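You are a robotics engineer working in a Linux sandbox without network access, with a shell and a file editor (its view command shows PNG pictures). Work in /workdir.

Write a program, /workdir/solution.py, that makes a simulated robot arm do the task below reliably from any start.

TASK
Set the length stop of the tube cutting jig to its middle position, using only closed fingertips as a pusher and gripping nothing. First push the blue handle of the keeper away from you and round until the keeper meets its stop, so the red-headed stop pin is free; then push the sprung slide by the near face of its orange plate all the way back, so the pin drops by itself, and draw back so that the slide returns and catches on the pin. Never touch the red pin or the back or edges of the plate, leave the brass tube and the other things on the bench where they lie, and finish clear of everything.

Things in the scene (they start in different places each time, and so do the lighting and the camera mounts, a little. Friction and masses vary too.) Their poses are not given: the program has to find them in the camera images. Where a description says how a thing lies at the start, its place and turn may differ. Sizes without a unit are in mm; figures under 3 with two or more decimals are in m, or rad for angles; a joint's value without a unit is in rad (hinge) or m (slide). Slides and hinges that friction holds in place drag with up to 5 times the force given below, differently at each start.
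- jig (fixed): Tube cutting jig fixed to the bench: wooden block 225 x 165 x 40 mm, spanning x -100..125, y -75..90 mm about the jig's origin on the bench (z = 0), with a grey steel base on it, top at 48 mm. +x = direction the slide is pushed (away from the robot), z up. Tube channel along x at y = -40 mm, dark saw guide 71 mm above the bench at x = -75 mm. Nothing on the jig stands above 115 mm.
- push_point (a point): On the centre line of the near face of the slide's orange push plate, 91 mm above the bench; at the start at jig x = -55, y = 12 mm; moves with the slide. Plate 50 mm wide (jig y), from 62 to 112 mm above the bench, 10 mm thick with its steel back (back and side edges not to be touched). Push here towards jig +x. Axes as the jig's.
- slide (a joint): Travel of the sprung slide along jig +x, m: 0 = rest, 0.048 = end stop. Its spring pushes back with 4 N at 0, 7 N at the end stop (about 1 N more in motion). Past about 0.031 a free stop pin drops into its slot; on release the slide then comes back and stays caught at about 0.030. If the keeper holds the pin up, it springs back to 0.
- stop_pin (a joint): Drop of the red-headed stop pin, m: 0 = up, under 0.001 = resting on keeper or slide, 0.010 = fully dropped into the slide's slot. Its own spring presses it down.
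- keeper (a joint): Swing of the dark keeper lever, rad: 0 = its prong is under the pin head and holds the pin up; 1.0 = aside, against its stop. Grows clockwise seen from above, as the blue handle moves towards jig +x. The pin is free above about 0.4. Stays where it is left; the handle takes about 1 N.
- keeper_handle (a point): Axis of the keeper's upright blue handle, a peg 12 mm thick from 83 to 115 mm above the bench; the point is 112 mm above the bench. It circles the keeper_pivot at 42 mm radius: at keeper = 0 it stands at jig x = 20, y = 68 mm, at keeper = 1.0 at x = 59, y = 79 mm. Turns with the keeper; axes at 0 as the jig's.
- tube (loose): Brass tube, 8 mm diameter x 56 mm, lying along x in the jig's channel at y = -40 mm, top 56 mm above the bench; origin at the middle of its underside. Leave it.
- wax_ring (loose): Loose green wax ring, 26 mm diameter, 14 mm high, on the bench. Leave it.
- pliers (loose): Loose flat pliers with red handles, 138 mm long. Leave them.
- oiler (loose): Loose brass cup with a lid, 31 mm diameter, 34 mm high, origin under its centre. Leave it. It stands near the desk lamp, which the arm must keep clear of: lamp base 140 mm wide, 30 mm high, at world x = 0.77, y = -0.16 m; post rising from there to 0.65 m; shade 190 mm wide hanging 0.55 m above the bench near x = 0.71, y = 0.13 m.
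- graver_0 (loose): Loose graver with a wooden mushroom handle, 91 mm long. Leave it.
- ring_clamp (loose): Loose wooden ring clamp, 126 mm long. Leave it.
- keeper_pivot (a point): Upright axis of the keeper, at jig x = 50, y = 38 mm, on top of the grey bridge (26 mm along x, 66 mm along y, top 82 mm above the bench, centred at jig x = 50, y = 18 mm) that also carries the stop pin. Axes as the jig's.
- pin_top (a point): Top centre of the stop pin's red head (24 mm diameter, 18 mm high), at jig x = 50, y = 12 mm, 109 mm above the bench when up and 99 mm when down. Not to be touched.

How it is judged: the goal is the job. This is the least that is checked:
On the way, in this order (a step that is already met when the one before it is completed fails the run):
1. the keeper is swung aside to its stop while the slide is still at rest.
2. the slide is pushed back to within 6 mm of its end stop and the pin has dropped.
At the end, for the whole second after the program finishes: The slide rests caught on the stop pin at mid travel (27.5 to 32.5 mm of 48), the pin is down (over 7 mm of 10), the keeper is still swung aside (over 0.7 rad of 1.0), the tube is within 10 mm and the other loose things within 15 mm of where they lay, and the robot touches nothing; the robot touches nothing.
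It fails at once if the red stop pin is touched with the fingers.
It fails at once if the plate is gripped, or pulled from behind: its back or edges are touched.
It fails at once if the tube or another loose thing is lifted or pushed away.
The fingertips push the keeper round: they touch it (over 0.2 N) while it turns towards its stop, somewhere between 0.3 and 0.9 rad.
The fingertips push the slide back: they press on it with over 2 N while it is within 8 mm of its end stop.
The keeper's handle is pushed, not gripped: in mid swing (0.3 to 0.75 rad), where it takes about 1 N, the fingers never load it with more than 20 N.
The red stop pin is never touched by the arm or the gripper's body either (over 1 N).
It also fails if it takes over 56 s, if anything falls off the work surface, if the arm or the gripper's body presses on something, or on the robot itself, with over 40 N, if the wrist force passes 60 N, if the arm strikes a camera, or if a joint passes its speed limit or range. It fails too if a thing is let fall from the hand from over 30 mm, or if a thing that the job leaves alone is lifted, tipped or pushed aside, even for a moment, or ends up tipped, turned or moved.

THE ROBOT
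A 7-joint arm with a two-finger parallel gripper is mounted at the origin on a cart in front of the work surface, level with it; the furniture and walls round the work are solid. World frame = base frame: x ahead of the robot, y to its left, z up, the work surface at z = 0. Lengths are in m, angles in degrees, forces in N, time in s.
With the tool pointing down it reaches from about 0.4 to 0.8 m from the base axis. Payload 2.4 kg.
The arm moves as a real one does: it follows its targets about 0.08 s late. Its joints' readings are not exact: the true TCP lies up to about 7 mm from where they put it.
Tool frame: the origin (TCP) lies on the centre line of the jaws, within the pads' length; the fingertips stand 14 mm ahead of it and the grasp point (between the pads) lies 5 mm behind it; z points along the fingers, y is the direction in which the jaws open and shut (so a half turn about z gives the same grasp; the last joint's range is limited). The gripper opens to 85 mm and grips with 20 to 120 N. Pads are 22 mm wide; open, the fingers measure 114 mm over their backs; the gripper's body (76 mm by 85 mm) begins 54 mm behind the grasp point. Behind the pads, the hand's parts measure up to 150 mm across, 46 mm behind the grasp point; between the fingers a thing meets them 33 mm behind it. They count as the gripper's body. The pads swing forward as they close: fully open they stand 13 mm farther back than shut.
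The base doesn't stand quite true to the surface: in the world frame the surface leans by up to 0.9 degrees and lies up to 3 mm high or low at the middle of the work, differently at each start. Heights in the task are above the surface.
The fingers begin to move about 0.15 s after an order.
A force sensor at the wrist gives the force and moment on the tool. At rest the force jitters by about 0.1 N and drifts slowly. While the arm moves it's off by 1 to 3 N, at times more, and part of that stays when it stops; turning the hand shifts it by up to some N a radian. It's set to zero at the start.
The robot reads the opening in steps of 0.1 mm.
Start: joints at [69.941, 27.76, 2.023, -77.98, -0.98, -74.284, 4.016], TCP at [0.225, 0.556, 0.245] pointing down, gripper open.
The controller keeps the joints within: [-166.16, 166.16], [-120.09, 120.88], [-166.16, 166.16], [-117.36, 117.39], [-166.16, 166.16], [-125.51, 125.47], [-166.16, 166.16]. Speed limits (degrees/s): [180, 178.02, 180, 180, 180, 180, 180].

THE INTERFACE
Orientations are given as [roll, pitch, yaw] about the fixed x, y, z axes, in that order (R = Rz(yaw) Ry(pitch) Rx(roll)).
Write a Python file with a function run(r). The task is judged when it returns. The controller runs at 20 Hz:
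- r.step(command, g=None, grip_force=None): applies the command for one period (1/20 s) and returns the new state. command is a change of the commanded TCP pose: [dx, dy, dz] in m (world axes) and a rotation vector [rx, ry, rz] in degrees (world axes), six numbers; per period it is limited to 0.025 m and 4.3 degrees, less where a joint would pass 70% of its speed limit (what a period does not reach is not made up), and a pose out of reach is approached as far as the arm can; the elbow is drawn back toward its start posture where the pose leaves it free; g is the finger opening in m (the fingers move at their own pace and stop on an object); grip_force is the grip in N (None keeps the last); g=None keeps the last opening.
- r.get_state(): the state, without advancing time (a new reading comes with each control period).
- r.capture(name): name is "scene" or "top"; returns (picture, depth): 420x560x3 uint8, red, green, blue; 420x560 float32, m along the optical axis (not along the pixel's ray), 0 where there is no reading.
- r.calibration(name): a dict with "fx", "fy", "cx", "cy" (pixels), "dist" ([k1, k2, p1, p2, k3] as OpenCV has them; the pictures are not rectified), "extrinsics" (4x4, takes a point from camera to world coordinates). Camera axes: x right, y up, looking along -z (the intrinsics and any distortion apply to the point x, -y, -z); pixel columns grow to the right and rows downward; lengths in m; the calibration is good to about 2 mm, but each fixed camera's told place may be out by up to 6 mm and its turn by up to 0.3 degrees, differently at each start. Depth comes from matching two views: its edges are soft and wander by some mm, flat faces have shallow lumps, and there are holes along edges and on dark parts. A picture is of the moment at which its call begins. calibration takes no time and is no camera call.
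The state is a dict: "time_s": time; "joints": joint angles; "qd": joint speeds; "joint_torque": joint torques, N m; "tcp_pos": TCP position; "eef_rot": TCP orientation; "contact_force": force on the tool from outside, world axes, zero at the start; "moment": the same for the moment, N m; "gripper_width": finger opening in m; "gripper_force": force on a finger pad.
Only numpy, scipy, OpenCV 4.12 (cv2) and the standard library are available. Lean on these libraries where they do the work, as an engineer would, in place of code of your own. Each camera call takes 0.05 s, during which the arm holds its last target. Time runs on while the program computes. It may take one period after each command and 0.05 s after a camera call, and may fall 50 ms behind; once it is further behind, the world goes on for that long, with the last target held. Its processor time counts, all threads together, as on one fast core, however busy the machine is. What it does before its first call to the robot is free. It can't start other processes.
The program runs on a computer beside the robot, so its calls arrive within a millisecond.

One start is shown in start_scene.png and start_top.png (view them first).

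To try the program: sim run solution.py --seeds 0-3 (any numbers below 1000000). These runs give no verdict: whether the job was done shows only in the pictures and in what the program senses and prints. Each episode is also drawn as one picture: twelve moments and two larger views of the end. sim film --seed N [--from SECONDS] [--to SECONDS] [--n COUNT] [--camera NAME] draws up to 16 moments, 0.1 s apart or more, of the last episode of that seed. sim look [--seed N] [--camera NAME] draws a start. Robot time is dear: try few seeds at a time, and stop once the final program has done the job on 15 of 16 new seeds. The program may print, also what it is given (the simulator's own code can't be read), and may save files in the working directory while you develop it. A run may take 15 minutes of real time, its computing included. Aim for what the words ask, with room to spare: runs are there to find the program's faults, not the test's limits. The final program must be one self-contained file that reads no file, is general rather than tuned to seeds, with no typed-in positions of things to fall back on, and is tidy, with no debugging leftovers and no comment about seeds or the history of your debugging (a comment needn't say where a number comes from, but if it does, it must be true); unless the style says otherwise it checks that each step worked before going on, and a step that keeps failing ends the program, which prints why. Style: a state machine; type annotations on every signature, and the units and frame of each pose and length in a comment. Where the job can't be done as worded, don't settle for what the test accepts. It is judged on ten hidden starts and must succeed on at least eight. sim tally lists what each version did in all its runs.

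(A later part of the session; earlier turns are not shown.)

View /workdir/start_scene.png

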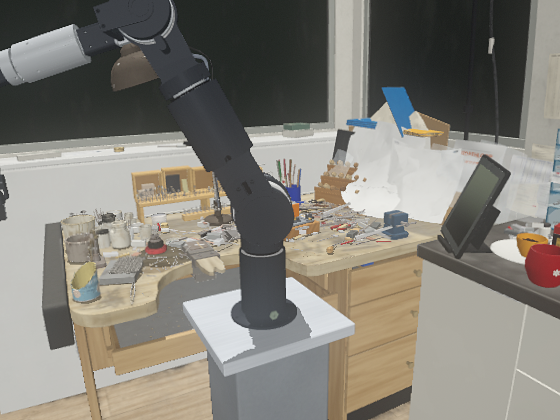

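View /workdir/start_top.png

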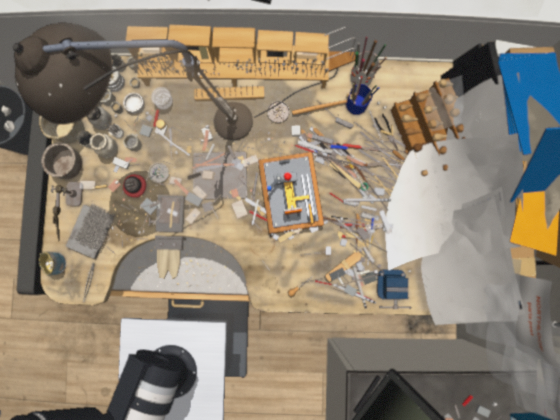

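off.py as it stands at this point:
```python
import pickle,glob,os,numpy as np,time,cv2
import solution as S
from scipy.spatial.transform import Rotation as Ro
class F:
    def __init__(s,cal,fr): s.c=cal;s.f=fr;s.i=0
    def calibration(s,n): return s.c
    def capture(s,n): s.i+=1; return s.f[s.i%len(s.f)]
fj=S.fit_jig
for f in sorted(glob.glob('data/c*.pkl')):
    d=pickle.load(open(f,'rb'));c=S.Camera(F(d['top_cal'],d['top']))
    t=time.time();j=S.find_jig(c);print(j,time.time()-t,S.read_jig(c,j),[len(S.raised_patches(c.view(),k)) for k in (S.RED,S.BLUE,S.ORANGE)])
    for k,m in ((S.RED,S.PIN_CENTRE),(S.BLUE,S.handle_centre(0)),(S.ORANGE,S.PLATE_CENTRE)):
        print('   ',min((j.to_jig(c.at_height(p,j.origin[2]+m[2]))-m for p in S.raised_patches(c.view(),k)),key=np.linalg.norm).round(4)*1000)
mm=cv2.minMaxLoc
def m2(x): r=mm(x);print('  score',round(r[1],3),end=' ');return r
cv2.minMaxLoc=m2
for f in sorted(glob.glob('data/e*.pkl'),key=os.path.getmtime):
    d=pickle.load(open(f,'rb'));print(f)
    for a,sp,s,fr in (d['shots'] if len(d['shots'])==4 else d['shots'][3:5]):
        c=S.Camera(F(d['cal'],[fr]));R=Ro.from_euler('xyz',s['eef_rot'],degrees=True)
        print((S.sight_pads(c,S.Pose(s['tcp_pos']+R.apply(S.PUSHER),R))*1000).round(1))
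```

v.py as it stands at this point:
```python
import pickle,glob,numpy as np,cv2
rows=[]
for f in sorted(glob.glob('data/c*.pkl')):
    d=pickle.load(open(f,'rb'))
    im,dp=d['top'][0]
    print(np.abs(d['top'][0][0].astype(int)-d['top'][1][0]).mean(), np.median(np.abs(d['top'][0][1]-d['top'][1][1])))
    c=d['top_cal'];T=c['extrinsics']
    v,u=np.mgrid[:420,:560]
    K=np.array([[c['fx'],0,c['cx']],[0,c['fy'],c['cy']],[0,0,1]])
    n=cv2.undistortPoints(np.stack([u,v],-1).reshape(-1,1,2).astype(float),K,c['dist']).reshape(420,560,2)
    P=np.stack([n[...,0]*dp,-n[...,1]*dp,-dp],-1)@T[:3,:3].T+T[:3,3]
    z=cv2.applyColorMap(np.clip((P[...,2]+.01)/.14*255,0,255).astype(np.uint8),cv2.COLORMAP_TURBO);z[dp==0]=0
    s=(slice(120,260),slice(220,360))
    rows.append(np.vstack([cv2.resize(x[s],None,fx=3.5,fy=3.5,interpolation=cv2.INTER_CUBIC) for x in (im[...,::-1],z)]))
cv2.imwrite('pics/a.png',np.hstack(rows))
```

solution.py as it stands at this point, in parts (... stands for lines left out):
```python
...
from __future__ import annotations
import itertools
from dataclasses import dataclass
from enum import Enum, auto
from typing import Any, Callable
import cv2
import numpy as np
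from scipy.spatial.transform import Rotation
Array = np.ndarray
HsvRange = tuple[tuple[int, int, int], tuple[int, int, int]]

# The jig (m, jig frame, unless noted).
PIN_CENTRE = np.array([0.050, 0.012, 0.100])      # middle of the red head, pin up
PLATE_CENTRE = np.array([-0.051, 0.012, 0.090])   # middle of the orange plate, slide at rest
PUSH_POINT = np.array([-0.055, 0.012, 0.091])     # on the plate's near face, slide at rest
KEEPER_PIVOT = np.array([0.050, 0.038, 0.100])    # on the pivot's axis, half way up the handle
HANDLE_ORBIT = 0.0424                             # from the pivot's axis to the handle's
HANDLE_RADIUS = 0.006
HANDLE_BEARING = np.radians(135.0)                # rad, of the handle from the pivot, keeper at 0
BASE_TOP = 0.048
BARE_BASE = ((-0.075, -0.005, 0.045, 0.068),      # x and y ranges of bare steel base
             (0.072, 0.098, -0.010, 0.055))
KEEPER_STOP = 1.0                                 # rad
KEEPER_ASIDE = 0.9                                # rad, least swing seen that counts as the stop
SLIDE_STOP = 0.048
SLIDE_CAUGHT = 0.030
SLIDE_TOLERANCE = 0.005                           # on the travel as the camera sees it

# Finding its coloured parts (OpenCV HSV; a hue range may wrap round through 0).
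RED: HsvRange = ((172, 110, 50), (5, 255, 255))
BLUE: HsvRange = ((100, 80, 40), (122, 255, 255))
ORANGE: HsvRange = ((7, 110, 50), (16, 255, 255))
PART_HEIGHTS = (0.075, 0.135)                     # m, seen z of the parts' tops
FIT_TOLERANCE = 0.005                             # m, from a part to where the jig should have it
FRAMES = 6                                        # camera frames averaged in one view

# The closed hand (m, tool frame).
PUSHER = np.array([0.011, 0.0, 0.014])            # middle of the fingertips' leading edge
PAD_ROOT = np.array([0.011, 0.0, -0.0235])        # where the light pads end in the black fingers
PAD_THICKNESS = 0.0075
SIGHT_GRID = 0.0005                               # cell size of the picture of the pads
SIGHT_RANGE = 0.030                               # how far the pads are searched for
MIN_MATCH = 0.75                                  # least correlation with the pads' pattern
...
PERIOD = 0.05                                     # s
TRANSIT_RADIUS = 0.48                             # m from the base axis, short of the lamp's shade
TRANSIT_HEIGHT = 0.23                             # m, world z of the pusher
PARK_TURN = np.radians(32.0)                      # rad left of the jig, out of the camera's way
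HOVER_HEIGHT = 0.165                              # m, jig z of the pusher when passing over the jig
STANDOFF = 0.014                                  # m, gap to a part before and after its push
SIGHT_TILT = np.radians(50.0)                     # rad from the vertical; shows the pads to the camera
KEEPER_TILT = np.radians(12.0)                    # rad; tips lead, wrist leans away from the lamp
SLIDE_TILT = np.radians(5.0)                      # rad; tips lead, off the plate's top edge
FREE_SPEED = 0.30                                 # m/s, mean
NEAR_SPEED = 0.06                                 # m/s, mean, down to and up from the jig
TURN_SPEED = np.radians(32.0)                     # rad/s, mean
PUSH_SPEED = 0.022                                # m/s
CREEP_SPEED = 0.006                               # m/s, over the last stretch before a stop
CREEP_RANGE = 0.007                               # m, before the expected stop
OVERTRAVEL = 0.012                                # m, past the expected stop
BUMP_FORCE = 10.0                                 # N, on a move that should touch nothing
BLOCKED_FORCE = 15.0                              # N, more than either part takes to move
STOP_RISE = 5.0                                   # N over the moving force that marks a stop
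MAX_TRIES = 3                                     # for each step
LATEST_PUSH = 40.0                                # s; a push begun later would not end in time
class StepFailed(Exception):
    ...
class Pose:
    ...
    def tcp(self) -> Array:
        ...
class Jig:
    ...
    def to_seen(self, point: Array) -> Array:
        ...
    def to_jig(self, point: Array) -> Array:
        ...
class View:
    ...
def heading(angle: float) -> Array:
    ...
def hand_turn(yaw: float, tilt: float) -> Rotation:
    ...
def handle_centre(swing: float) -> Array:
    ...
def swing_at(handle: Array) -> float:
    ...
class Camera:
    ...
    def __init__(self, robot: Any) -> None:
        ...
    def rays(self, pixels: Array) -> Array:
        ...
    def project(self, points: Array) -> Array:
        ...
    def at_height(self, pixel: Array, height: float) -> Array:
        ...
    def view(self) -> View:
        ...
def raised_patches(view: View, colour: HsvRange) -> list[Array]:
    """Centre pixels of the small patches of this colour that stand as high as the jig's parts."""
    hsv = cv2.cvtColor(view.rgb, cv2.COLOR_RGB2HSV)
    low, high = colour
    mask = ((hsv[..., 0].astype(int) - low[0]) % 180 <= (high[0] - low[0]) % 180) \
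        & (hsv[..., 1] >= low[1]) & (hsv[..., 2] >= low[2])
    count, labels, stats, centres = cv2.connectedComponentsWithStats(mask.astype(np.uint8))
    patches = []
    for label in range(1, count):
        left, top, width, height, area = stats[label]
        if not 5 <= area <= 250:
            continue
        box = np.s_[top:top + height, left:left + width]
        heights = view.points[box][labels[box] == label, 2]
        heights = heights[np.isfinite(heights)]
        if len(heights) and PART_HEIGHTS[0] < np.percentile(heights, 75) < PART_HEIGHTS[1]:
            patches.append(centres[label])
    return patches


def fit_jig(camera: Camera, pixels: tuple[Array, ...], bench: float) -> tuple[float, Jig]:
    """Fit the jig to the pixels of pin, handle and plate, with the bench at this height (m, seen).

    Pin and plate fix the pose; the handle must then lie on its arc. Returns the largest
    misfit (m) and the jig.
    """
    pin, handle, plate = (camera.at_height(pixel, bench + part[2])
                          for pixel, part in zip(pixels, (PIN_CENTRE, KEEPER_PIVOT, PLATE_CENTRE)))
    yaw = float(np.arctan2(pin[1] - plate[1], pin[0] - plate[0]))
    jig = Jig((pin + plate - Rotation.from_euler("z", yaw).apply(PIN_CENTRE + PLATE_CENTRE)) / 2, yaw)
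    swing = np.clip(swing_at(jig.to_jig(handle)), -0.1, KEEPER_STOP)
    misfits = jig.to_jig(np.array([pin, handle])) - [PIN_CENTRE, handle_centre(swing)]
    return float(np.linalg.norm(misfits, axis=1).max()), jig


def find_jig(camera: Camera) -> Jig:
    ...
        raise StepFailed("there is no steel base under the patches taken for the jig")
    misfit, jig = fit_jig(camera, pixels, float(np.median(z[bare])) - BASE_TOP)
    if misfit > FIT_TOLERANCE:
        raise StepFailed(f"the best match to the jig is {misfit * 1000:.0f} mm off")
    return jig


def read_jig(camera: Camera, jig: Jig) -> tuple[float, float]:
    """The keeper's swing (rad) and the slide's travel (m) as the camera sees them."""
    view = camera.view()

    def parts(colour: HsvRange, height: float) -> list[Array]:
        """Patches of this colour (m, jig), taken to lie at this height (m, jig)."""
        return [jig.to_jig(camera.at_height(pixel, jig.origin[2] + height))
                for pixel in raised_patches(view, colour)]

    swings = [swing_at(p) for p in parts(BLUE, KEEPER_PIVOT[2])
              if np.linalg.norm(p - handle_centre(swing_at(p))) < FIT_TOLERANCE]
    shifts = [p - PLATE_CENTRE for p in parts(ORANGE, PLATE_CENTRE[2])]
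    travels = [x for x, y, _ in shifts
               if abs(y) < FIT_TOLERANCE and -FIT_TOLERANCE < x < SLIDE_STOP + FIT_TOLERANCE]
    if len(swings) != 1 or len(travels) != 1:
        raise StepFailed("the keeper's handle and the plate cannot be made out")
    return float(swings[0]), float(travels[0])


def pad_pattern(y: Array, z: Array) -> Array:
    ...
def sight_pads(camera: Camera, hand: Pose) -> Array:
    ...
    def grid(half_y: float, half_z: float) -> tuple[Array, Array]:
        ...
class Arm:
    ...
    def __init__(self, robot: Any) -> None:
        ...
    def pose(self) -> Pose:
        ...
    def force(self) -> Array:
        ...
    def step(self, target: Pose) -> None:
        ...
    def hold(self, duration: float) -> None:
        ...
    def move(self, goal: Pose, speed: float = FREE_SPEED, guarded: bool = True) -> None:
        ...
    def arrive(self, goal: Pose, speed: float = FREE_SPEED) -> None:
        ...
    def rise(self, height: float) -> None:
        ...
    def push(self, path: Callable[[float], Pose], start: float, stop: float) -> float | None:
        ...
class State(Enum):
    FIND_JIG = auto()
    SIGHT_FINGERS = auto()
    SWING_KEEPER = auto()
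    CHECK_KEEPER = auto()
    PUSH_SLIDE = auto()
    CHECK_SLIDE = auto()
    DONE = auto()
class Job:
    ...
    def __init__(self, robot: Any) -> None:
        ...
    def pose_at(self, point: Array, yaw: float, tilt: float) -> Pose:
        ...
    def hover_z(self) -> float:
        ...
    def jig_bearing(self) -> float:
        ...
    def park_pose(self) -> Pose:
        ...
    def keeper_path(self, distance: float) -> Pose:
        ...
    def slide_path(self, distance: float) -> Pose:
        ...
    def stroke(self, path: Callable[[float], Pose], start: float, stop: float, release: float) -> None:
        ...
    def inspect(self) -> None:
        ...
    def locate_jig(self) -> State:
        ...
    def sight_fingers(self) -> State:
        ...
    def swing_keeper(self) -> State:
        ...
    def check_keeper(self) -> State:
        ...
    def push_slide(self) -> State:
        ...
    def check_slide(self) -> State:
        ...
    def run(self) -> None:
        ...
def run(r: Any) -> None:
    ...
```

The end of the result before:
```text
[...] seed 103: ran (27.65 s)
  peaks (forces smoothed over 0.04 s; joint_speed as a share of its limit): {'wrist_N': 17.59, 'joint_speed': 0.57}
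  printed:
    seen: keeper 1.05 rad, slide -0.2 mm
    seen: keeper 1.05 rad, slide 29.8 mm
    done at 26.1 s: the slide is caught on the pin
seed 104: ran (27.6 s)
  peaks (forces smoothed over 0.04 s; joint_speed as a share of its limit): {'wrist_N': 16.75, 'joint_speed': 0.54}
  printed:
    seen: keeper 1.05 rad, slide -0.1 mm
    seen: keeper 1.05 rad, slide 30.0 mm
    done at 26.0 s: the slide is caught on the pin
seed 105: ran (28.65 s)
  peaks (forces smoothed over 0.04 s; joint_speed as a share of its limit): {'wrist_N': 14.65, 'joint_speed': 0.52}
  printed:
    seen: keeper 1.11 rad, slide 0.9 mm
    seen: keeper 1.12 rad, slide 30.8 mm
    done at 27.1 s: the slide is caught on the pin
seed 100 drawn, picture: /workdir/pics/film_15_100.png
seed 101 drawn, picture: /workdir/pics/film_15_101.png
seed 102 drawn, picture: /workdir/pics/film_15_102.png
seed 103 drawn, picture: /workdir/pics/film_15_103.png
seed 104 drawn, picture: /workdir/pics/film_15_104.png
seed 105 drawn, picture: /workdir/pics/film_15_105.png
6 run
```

```bash
cd /workdir; cat > ov.py <<'E'
import pickle,glob,numpy as np,cv2
import solution as S
exec(open('off.py').read().split('fj=')[0])
rows=[]
for f in sorted(glob.glob('data/c*.pkl')):
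    d=pickle.load(open(f,'rb'));c=S.Camera(F(d['top_cal'],d['top']));j=S.find_jig(c);v=c.view()
    X,Y=np.mgrid[.135:-.11:-.0004,.1:-.085:-.0004];o=[]
    for z in (.044,.109):
        uv=c.project(j.to_seen(np.stack([X,Y,0*X+z],-1).reshape(-1,3))).reshape(*X.shape,2).astype('f4')
        A=cv2.remap(v.rgb,uv,None,cv2.INTER_CUBIC)[...,::-1].copy()
        px=lambda x,y:(round((.1-y)/.0004),round((.135-x)/.0004))
        if z<.05: cv2.rectangle(A,px(.125,.09),px(-.1,-.075),(0,255,0));cv2.line(A,px(.1,-.04),px(-.1,-.04),(0,255,0))
        else:
            cv2.circle(A,px(.05,.012),30,(0,255,0));cv2.circle(A,px(.02,.068),15,(0,255,0));cv2.circle(A,px(.05,.038),4,(0,255,0));cv2.rectangle(A,px(-.045,.037),px(-.055,-.013),(0,255,0))
        o.append(A)
    rows.append(np.vstack(o))
cv2.imwrite('pics/a.png',np.hstack(rows))
E
python3 ov.py
```

View /workdir/pics/a.png

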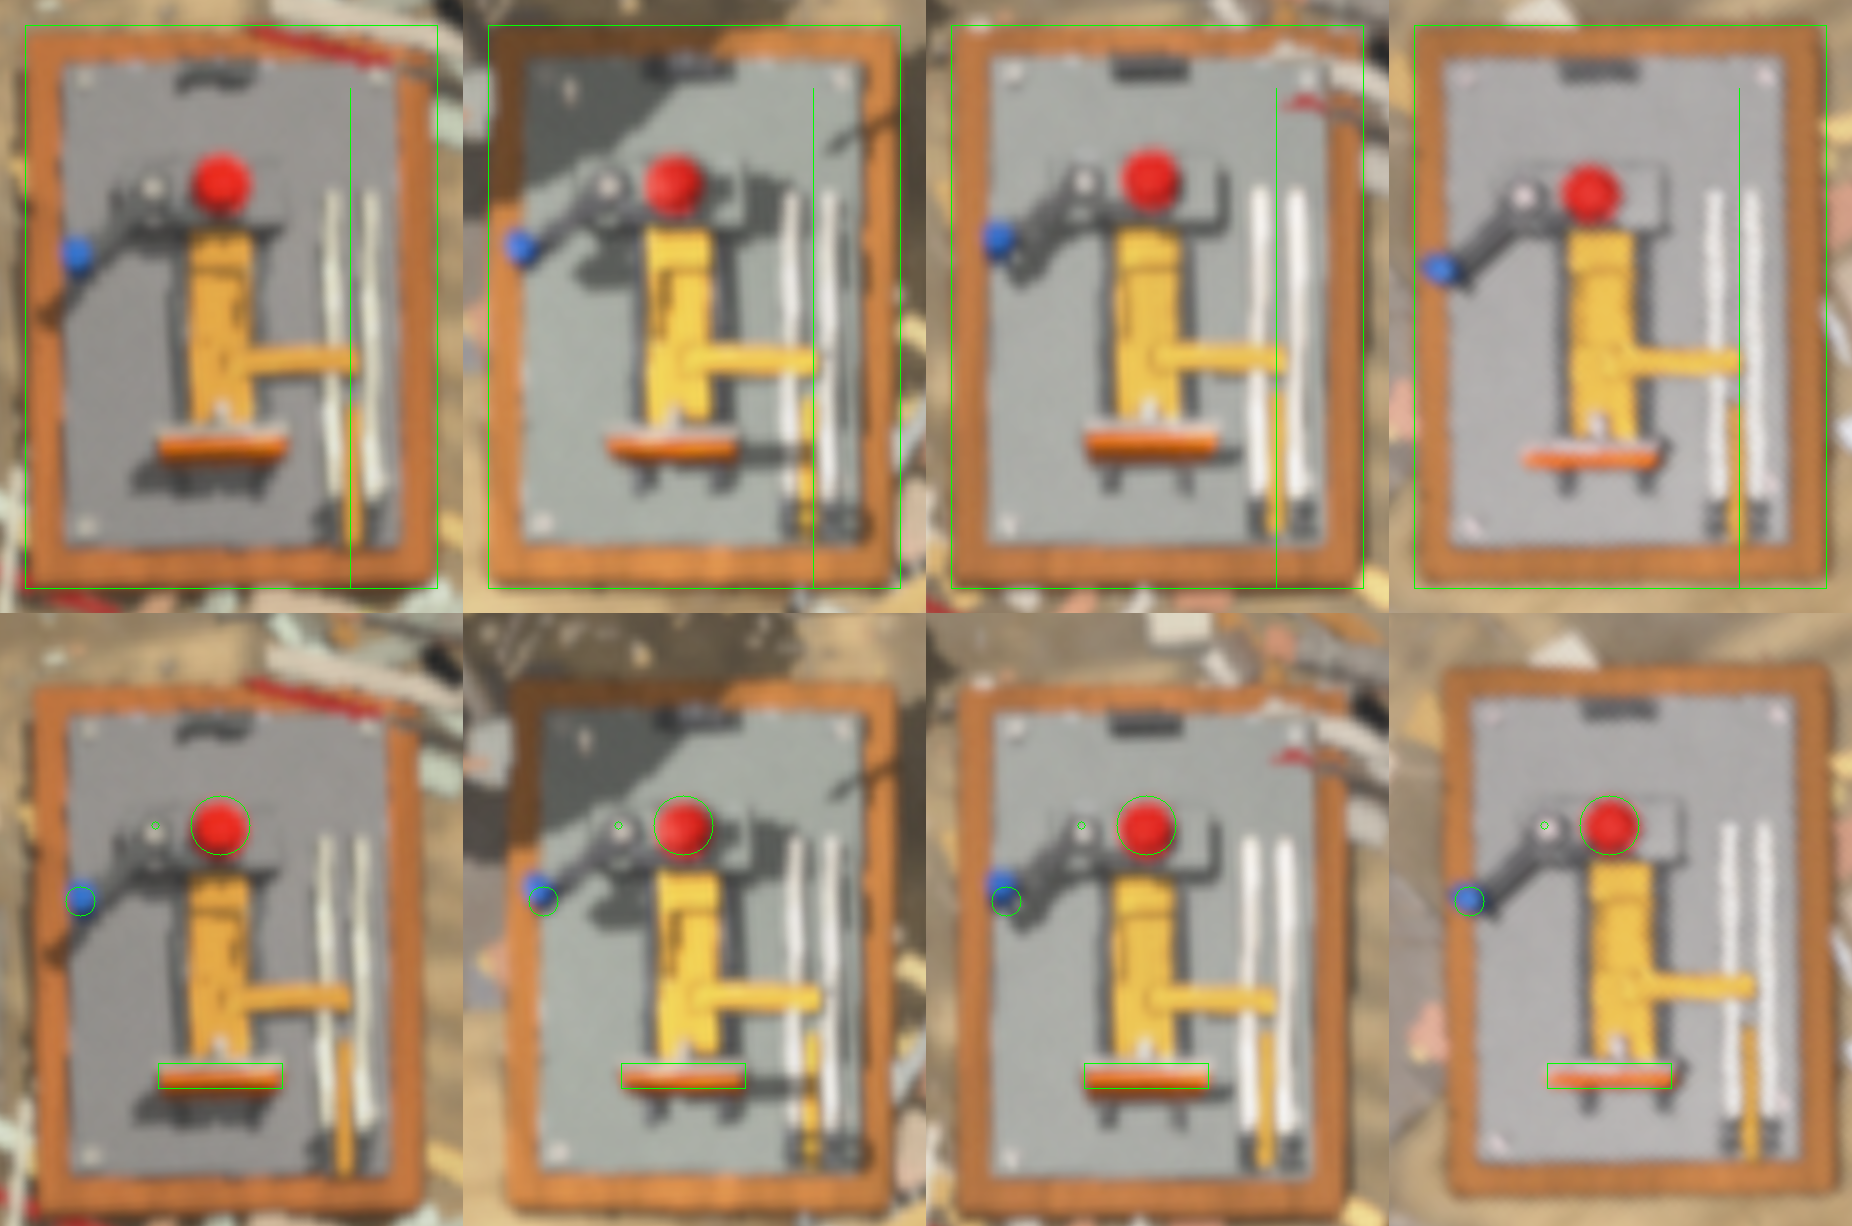

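```bash
cd /workdir; python3 - <<'E'
s=open('solution.py').read()
def rep(a,b):
    global s
    assert s.count(a)==1,a
    s=s.replace(a,b)
rep("HANDLE_RADIUS = 0.006\n","HANDLE_RADIUS = 0.006\nHANDLE_TOP = 0.112                                # height at which the camera sees its blue\n")
rep('''    pin, handle, plate = (camera.at_height(pixel, bench + part[2])
                          for pixel, part in zip(pixels, (PIN_CENTRE, KEEPER_PIVOT, PLATE_CENTRE)))
''','''    heights = (PIN_CENTRE[2], HANDLE_TOP, PLATE_CENTRE[2])
    pin, handle, plate = (camera.at_height(p, bench + h) for p, h in zip(pixels, heights))
''')
rep("np.linalg.norm(misfits, axis=1)","np.linalg.norm(misfits[:, :2], axis=1)")
rep("parts(BLUE, KEEPER_PIVOT[2])","parts(BLUE, HANDLE_TOP)")
rep("np.linalg.norm(p - handle_centre(swing_at(p)))","np.linalg.norm((p - handle_centre(swing_at(p)))[:2])")
rep("FIT_TOLERANCE = 0.005 ","FIT_TOLERANCE = 0.006 ")
rep("-FIT_TOLERANCE < x < SLIDE_STOP + FIT_TOLERANCE","-SLIDE_TOLERANCE < x < SLIDE_STOP + SLIDE_TOLERANCE")
open('solution.py','w').write(s)
E
python3 off.py | head -16 && sim run solution.py --seeds 200-207 | grep -v drawn
```

```text
Jig(origin=array([ 5.56065013e-01, -3.35500753e-01,  1.38441030e-04]), yaw=-0.081970615149893) 0.03236269950866699 (-0.026812922845694587, 0.00011683341614211057) [2, 1, 5]
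    [-0.1  0.   0. ]
    [ 2.6 -1.7  0. ]
    [0.1 0.  0. ]
Jig(origin=array([ 0.52761608, -0.26244321,  0.00644603]), yaw=-0.07324949613064824) 0.018732786178588867 (0.09066529110540111, 0.00034831240440156425) [2, 1, 6]
    [-0.3  0.   0. ]
    [5.9 2.1 0. ]
    [0.3 0.5 0. ]
Jig(origin=array([ 0.57760382, -0.34821159,  0.00341188]), yaw=-0.03166834066840131) 0.01911616325378418 (0.0838414711123372, 0.0004930707443367641) [2, 1, 25]
    [-0.6  0.  -0. ]
    [ 6.8  0.7 -0. ]
    [ 0.5  0.  -0. ]
Jig(origin=array([ 4.93802523e-01, -2.68693474e-01, -4.46033216e-04]), yaw=-0.7551773264269152) 0.022552013397216797 (-0.013350668622165163, -0.00019712074552236114) [1, 5, 23]
    [ 0.2 -0.   0. ]
    [1.4 1.  0. ]
    [-0.2 -0.   0. ]
seed 200: ran (27.8 s)
  peaks (forces smoothed over 0.04 s; joint_speed as a share of its limit): {'wrist_N': 19.96, 'joint_speed': 0.54}
  printed:
    seen: keeper 1.00 rad, slide 0.3 mm
    seen: keeper 1.00 rad, slide 30.3 mm
    done at 26.2 s: the slide is caught on the pin
seed 201: ran (27.95 s)
  peaks (forces smoothed over 0.04 s; joint_speed as a share of its limit): {'wrist_N': 13.18, 'joint_speed': 0.55}
  printed:
    seen: keeper 0.87 rad, slide 0.5 mm
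    the keeper has not met its stop
    seen: keeper 0.86 rad, slide 0.7 mm
    the keeper has not met its stop
    seen: keeper 0.87 rad, slide 0.7 mm
    the keeper has not met its stop
    giving up: SWING_KEEPER did not work in 3 tries
seed 202: ran (28.25 s)
  peaks (forces smoothed over 0.04 s; joint_speed as a share of its limit): {'wrist_N': 17.5, 'joint_speed': 0.52}
  printed:
    seen: keeper 1.00 rad, slide 0.1 mm
    seen: keeper 1.00 rad, slide 30.0 mm
    done at 26.6 s: the slide is caught on the pin
seed 203: ran (27.75 s)
  peaks (forces smoothed over 0.04 s; joint_speed as a share of its limit): {'wrist_N': 18.95, 'joint_speed': 0.53}
  printed:
    seen: keeper 1.01 rad, slide -0.2 mm
    seen: keeper 1.01 rad, slide 29.9 mm
    done at 26.1 s: the slide is caught on the pin
seed 204: ran (27.8 s)
  peaks (forces smoothed over 0.04 s; joint_speed as a share of its limit): {'wrist_N': 18.16, 'joint_speed': 0.54}
  printed:
    seen: keeper 1.02 rad, slide -0.1 mm
    seen: keeper 1.02 rad, slide 29.5 mm
    done at 26.2 s: the slide is caught on the pin
seed 205: ran (27.5 s)
  peaks (forces smoothed over 0.04 s; joint_speed as a share of its limit): {'wrist_N': 20.09, 'joint_speed': 0.56}
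  printed:
    seen: keeper 0.99 rad, slide -0.5 mm
    seen: keeper 0.99 rad, slide 29.8 mm
    done at 25.9 s: the slide is caught on the pin
seed 206: ran (26.8 s)
  peaks (forces smoothed over 0.04 s; joint_speed as a share of its limit): {'wrist_N': 19.12, 'joint_speed': 0.57}
  printed:
    seen: keeper 0.99 rad, slide 0.3 mm
    seen: keeper 0.99 rad, slide 30.1 mm
    done at 25.2 s: the slide is caught on the pin
seed 207: ran (27.5 s)
  peaks (forces smoothed over 0.04 s; joint_speed as a share of its limit): {'wrist_N': 14.8, 'joint_speed': 0.56}
  printed:
    seen: keeper 1.00 rad, slide 0.1 mm
    seen: keeper 1.00 rad, slide 29.9 mm
    done at 25.9 s: the slide is caught on the pin
8 run
```

```bash
cd /workdir; sim run dev.py --seeds 201; cat > ov2.py <<'E'
import pickle,glob,os,numpy as np,cv2
import solution as S
d=pickle.load(open(max(glob.glob('data/r*.pkl'),key=os.path.getmtime),'rb'));j=S.Jig(*d['jig'])
o=[]
for k in (0,3):
    rgb,P=d['views'][k];q=j.to_jig(P.reshape(-1,3)).reshape(P.shape)
    v,u=np.unravel_index(np.nanargmin(np.hypot(q[...,0]-.01,q[...,1]-.01)),q.shape[:2]);sl=np.s_[v-50:v+50,u-45:u+45]
    hsv=cv2.cvtColor(rgb,cv2.COLOR_RGB2HSV);m=np.zeros_like(rgb)
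    for i,(lo,hi) in enumerate((S.BLUE,S.ORANGE,S.RED)): m[...,i]=255*(((hsv[...,0].astype(int)-lo[0])%180<=(hi[0]-lo[0])%180)&(hsv[...,1]>=lo[1])&(hsv[...,2]>=lo[2]))
    o.append(np.vstack([cv2.resize(x[sl],None,fx=8,fy=8,interpolation=cv2.INTER_NEAREST) for x in (rgb[...,::-1],m)]))
cv2.imwrite('pics/a.png',np.hstack(o))
E
python3 ov2.py
```

View /workdir/pics/a.png

```text
seed 201: ran (27.95 s)
  peaks (forces smoothed over 0.04 s; joint_speed as a share of its limit): {'wrist_N': 13.18, 'joint_speed': 0.55}
  printed:
    read [-0.0521  0.0005] pin top 105.8
    score 0.92 offset [-4.4 -2.   0.1]
    score 0.96 offset [-4.7 -3.2  1.9]
    push t=9.1-12.0 end-stop -3.0 mm; loads 0 0 0 0 0 0 0 0 2 3 2 2 3 3 3 3 3 2 3 3 3 3 3 3 2 2 2 3 6 8 9
    read [8.69e-01 5.00e-04] pin top 106.6
    seen: keeper 0.87 rad, slide 0.5 mm
    the keeper has not met its stop
    push t=17.1-17.9 end-stop -4.3 mm; loads 1 0 0 0 1 0 0 0 3 6 6
    read [8.601e-01 7.000e-04] pin top 105.3
    seen: keeper 0.86 rad, slide 0.7 mm
    the keeper has not met its stop
    push t=23.0-23.9 end-stop -4.3 mm; loads 0 1 0 0 0 1 0 0 2 5 6
    read [8.69e-01 7.00e-04] pin top 107.0
    seen: keeper 0.87 rad, slide 0.7 mm
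    the keeper has not met its stop
    giving up: SWING_KEEPER did not work in 3 tries
    jig [ 0.534 -0.294 -0.002] -7
    joints [ -52.   11.  -24. -102.   -1.  -82. -121.] [ 70.  42.  11. -76.  46. -43.   7.]
seed 201 drawn, picture: /workdir/pics/film_24_201.png
1 run
```

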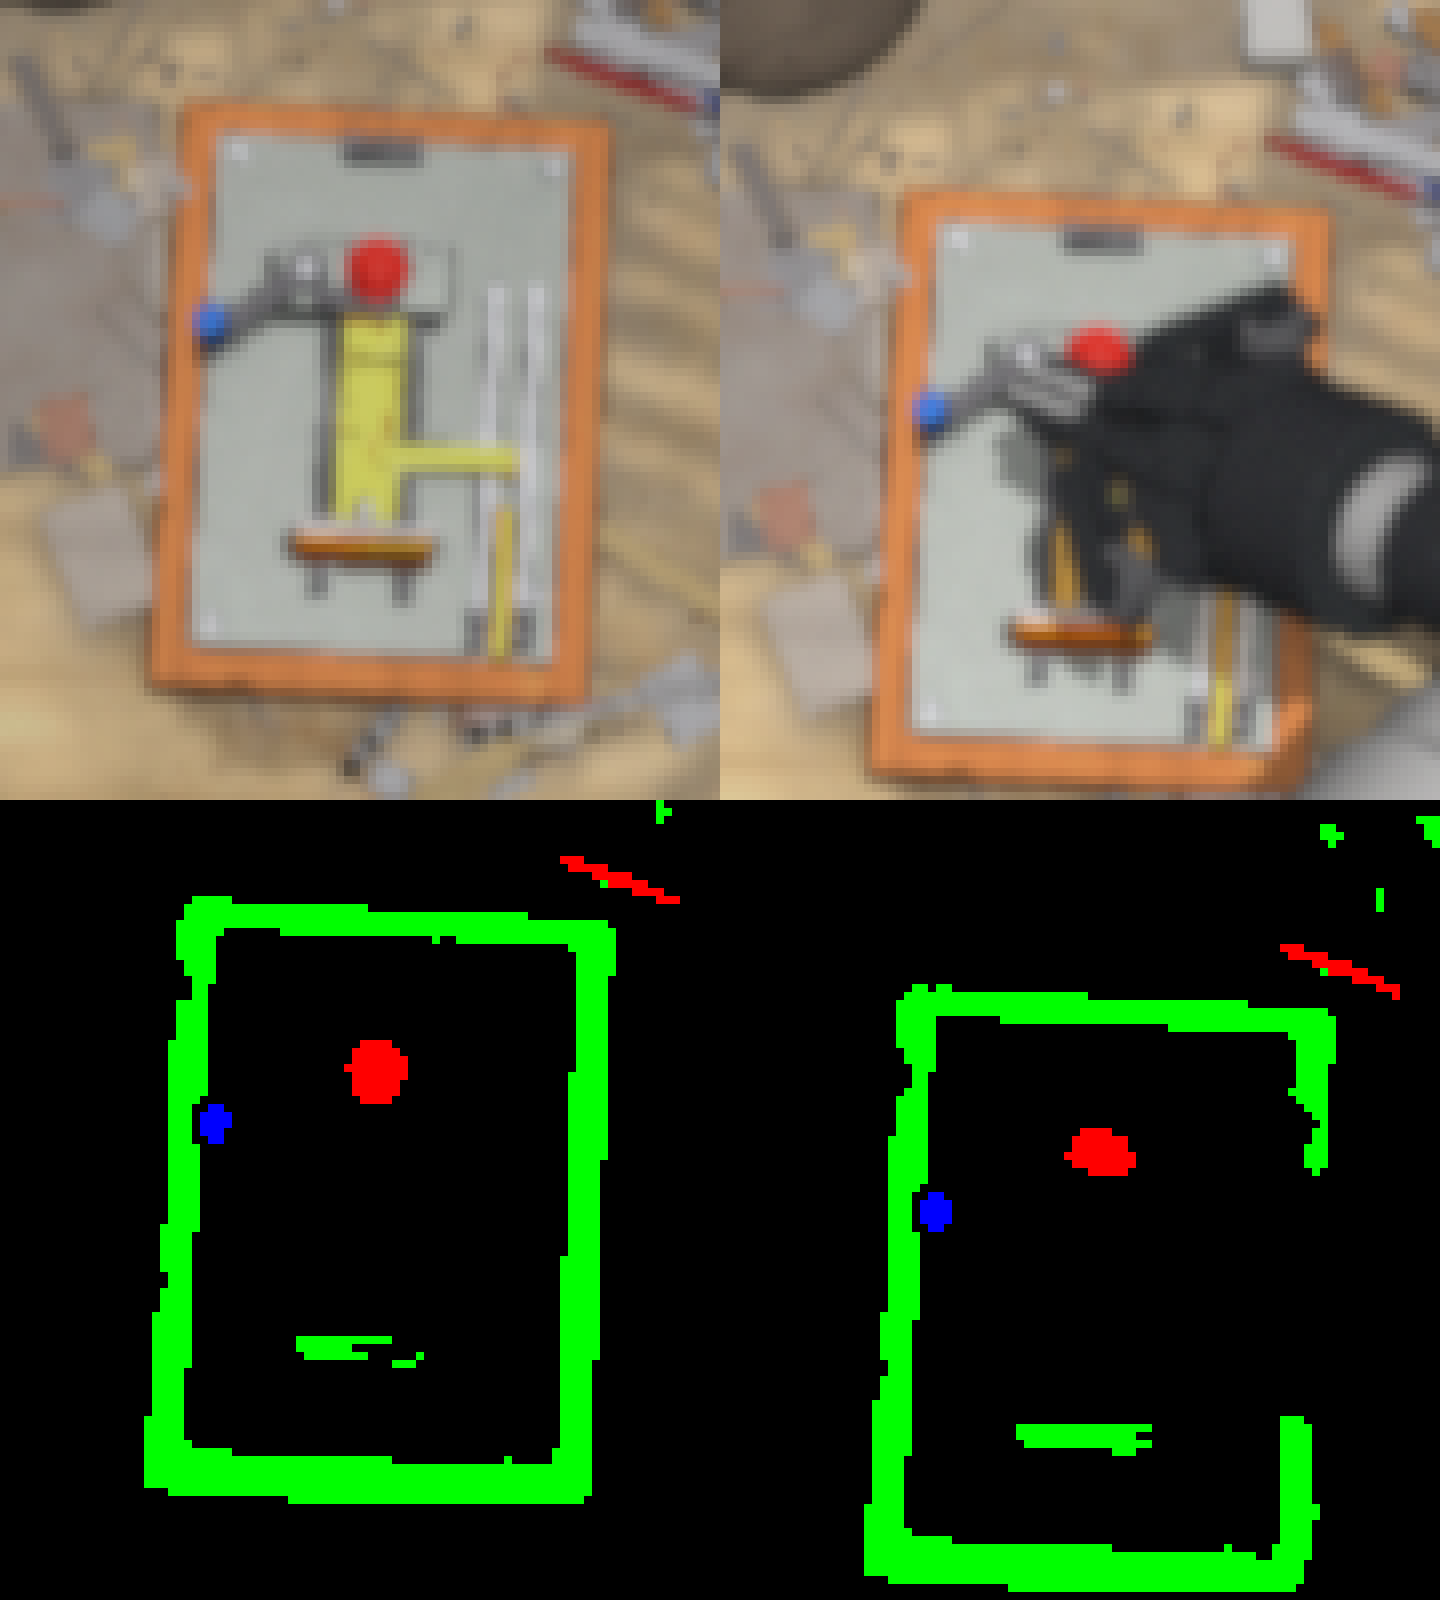

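```bash
cd /workdir; python3 - <<'E'
s=open('solution.py').read()
def rep(a,b):
    global s
    assert s.count(a)==1,a
    s=s.replace(a,b)
rep("BASE_TOP = 0.048\n","""BASE_TOP = 0.048
BASE_OUTLINE = (-0.086, 0.111, -0.061, 0.076)     # x and y ranges of the steel base on the wood
BASE_EDGE_HEIGHT = 0.044
PLATE_WIDTH = 0.050
""")
rep("((100, 80, 40), (122, 255, 255))","((92, 80, 40), (122, 255, 255))")
rep("((7, 110, 50), (16, 255, 255))","((7, 110, 50), (33, 255, 255))  # glare turns it yellow")
rep("(0.075, 0.135)","(0.082, 0.135)")
rep("FRAMES = 6 ","""LAYOUT_TOLERANCE = 0.015                          # m, the same for the first, rough fit
MIN_CONTRAST = 25.0                               # HSV saturation, wood less steel along the outline
FRAMES = 6 """)
rep('''        & (hsv[..., 1] >= low[1]) & (hsv[..., 2] >= low[2])
    count, labels, stats, centres = cv2.connectedComponentsWithStats(mask.astype(np.uint8))
''','''        & (hsv[..., 1] >= low[1]) & (hsv[..., 2] >= low[2])
    raised = cv2.dilate((view.points[..., 2] > PART_HEIGHTS[0]).astype(np.uint8), np.ones((3, 3)))
    count, labels, stats, centres = cv2.connectedComponentsWithStats(raised & mask)
''')
a=s.index("def fit_jig");b=s.index("def read_jig")
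s=s[:a]+'''def jig_about_pin(pin: Array, yaw: float) -> Jig:
    """The jig with the middle of its pin's head here (m, seen) and this yaw (rad)."""
    return Jig(pin - Rotation.from_euler("z", yaw).apply(PIN_CENTRE), yaw)


def rough_fit(camera: Camera, pixels: tuple[Array, ...]) -> tuple[float, Jig]:
    """The misfit (m) and the jig, at rest on z = 0, for these pixels of pin, handle and plate."""
    heights = (PIN_CENTRE[2], HANDLE_TOP, PLATE_CENTRE[2])
    pin, handle, plate = (camera.at_height(p, h) for p, h in zip(pixels, heights))
    jig = jig_about_pin(pin, float(np.arctan2(pin[1] - plate[1], pin[0] - plate[0])))
    swing = np.clip(swing_at(jig.to_jig(handle)), -0.1, KEEPER_STOP)
    misfits = jig.to_jig(np.array([plate, handle])) - [PLATE_CENTRE, handle_centre(swing)]
    return float(np.linalg.norm(misfits[:, :2], axis=1).max()), jig


def bench_height(view: View, jig: Jig) -> float:
    """The bench's height (m, seen) under the jig, from the bare parts of its steel base."""
    x, y, z = jig.to_jig(view.points.reshape(-1, 3)).T
    bare = np.any([(x0 < x) & (x < x1) & (y0 < y) & (y < y1) for x0, x1, y0, y1 in BARE_BASE], axis=0)
    bare &= np.abs(z - BASE_TOP) < 0.025
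    if bare.sum() < 50:
        raise StepFailed("there is no steel base under the patches taken for the jig")
    return float(jig.origin[2] + np.median(z[bare]) - BASE_TOP)


def base_outline(margin: float) -> Array:
    """Points (m, jig) round the steel base, this far (m) outside its edges."""
    x0, x1, y0, y1 = BASE_OUTLINE
    sides = [(x, y, BASE_EDGE_HEIGHT) for x in np.linspace(x0, x1, 30)[1:-1]
             for y in (y0 - margin, y1 + margin)]
    ends = [(x, y, BASE_EDGE_HEIGHT) for y in np.linspace(y0, y1, 20)[1:-1]
            for x in (x0 - margin, x1 + margin)]
    return np.array(sides + ends)


def align_outline(camera: Camera, view: View, pin: Array, yaw: float) -> Jig:
    """Turn the jig about its pin (m, seen), near yaw (rad), until its base's edges part wood from steel."""
    saturation = cv2.cvtColor(view.rgb, cv2.COLOR_RGB2HSV)[..., 1].astype(np.float32)
    outlines = np.vstack([base_outline(0.003), base_outline(-0.003)])
    jigs = [jig_about_pin(pin, yaw + turn) for turn in np.radians(np.arange(-12, 12.1, 0.25))]
    pixels = camera.project(np.array([jig.to_seen(outlines) for jig in jigs]))
    samples = cv2.remap(saturation, pixels.reshape(len(jigs), -1, 2).astype(np.float32),
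                        None, cv2.INTER_LINEAR)
    wood, steel = np.hsplit(samples, 2)
    contrast = (wood - steel).mean(axis=1)
    if contrast.max() < MIN_CONTRAST:
        raise StepFailed("the outline of the jig's steel base is not seen")
    return jigs[int(contrast.argmax())]


def find_jig(camera: Camera) -> Jig:
    """Find the jig, at rest: roughly by its red, blue and orange parts, then by its outline."""
    view = camera.view()
    triples = list(itertools.product(*(raised_patches(view, c) for c in (RED, BLUE, ORANGE))))
    if not triples:
        raise StepFailed("the jig's pin, handle and plate are not all in view")
    pixels = min(triples, key=lambda triple: rough_fit(camera, triple)[0])
    misfit, rough = rough_fit(camera, pixels)
    if misfit > LAYOUT_TOLERANCE:
        raise StepFailed(f"the best match to the jig is {misfit * 1000:.0f} mm off")
    pin = camera.at_height(pixels[0], bench_height(view, rough) + PIN_CENTRE[2])
    return align_outline(camera, view, pin, rough.yaw)


'''+s[b:]
rep("if abs(y) < FIT_TOLERANCE and","if abs(y) < PLATE_WIDTH / 2 and")
rep("or len(travels) != 1:","or not travels:")
rep("float(travels[0])","float(min(travels))     # the brass slide lies behind the plate")
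open('solution.py','w').write(s)
E
cat > off2.py <<'E'
import pickle,glob,os,numpy as np,time,cv2
import solution as S
exec(open('off.py').read().split('fj=')[0])
hs=np.hsplit
def h2(a,n): w,s=hs(a,n);print('contrast',round(float((w-s).mean(1).max())),end=' ');return w,s
np.hsplit=h2
def show(c,views):
    c.view=lambda:views[0]
    t=time.time();j=S.find_jig(c);print(j.origin.round(4),round(np.degrees(j.yaw),2),round(time.time()-t,2),[len(S.raised_patches(views[0],k)) for k in (S.RED,S.BLUE,S.ORANGE)])
    for v in views:
        c.view=lambda:v
        sw,tr=S.read_jig(c,j)
        e=[min((j.to_jig(c.at_height(p,j.origin[2]+h))-m for p in S.raised_patches(v,k)),key=np.linalg.norm)[:2].round(4)*1000 for k,m,h in ((S.BLUE,S.handle_centre(sw),.112),(S.ORANGE,S.PLATE_CENTRE+[tr,0,0],.09))]
        print('   ',round(sw,3),round(tr*1000,1),e)
for f in sorted(glob.glob('data/c*.pkl')):
    d=pickle.load(open(f,'rb'));c=S.Camera(F(d['top_cal'],d['top']));show(c,[c.view()])
cal=d['top_cal']
for f in sorted(glob.glob('data/r*.pkl')):
    d=pickle.load(open(f,'rb'));V=[S.View(a,b.astype(float)) for a,b in d['views']]
    c=S.Camera(F(cal,[(V[0].rgb,V[0].rgb[...,0])]))
    P=V[0].points[::7,::7].reshape(-1,3);v,u=np.mgrid[:420:7,:560:7];ok=np.isfinite(P[:,0])
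    _,rv,tv=cv2.solvePnP(P[ok],np.stack([u,v],-1).reshape(-1,2)[ok].astype(float),c.matrix,c.distortion)
    R=cv2.Rodrigues(rv)[0];c.axes=R.T;c.position=-R.T@tv.ravel()
    print(f,round(np.degrees(d['jig'][1]),2));show(c,[V[0]]+V[4:])
E
python3 off2.py; python3 ov.py
```

View /workdir/pics/a.png

```text
contrast 107 [ 5.559e-01 -3.355e-01  1.000e-04] -4.7 0.02 [2, 3, 9]
    -0.025 0.2 [array([ 1.3, -1.3]), array([ 0., -0.])]
contrast 100 [ 0.5273 -0.2618  0.0064] -4.95 0.03 [2, 4, 11]
    0.066 0.5 [array([ 1.2, -1.4]), array([ 0. , -1.3])]
contrast 94 [ 0.577  -0.348   0.0034] -2.06 0.02 [1, 5, 9]
    0.088 1.2 [array([ 1.8, -2.2]), array([ 0. , -0.4])]
contrast 98 [ 4.939e-01 -2.688e-01 -4.000e-04] -43.27 0.02 [1, 5, 11]
    -0.017 -0.4 [array([ 0.5, -0.5]), array([ 0., -0.])]
data/r3730103.pkl -43.27
contrast 98 [ 4.939e-01 -2.688e-01 -1.000e-04] -43.27 0.02 [1, 5, 11]
    -0.017 -0.4 [array([ 0.5, -0.5]), array([ 0., -0.])]
    0.981 -0.4 [array([-0.1, -0.5]), array([ 0., -0.])]
    0.986 29.7 [array([-0. , -0.1]), array([0. , 0.2])]
data/r3732482.pkl -4.2
contrast 100 [ 0.5273 -0.2618  0.0062] -4.95 0.02 [2, 5, 11]
    0.076 0.5 [array([ 1.3, -1.5]), array([ 0. , -1.3])]
    1.008 0.3 [array([-0.1, -0.6]), array([ 0., -0.])]
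    1.008 30.5 [array([-0.1, -0.6]), array([0. , 0.1])]
data/r4145821.pkl -6.75
contrast 96 [ 0.5338 -0.2987 -0.0022] -1.57 0.02 [1, 2, 7]
    0.1 1.3 [array([ 2. , -2.5]), array([ 0., -0.])]
    1.031 1.2 [array([-0.2, -0.7]), array([0. , 0.2])]
    1.023 1.3 [array([-0.3, -1. ]), array([ 0., -0.])]
    1.031 1.3 [array([-0.2, -0.7]), array([ 0., -0.])]
```

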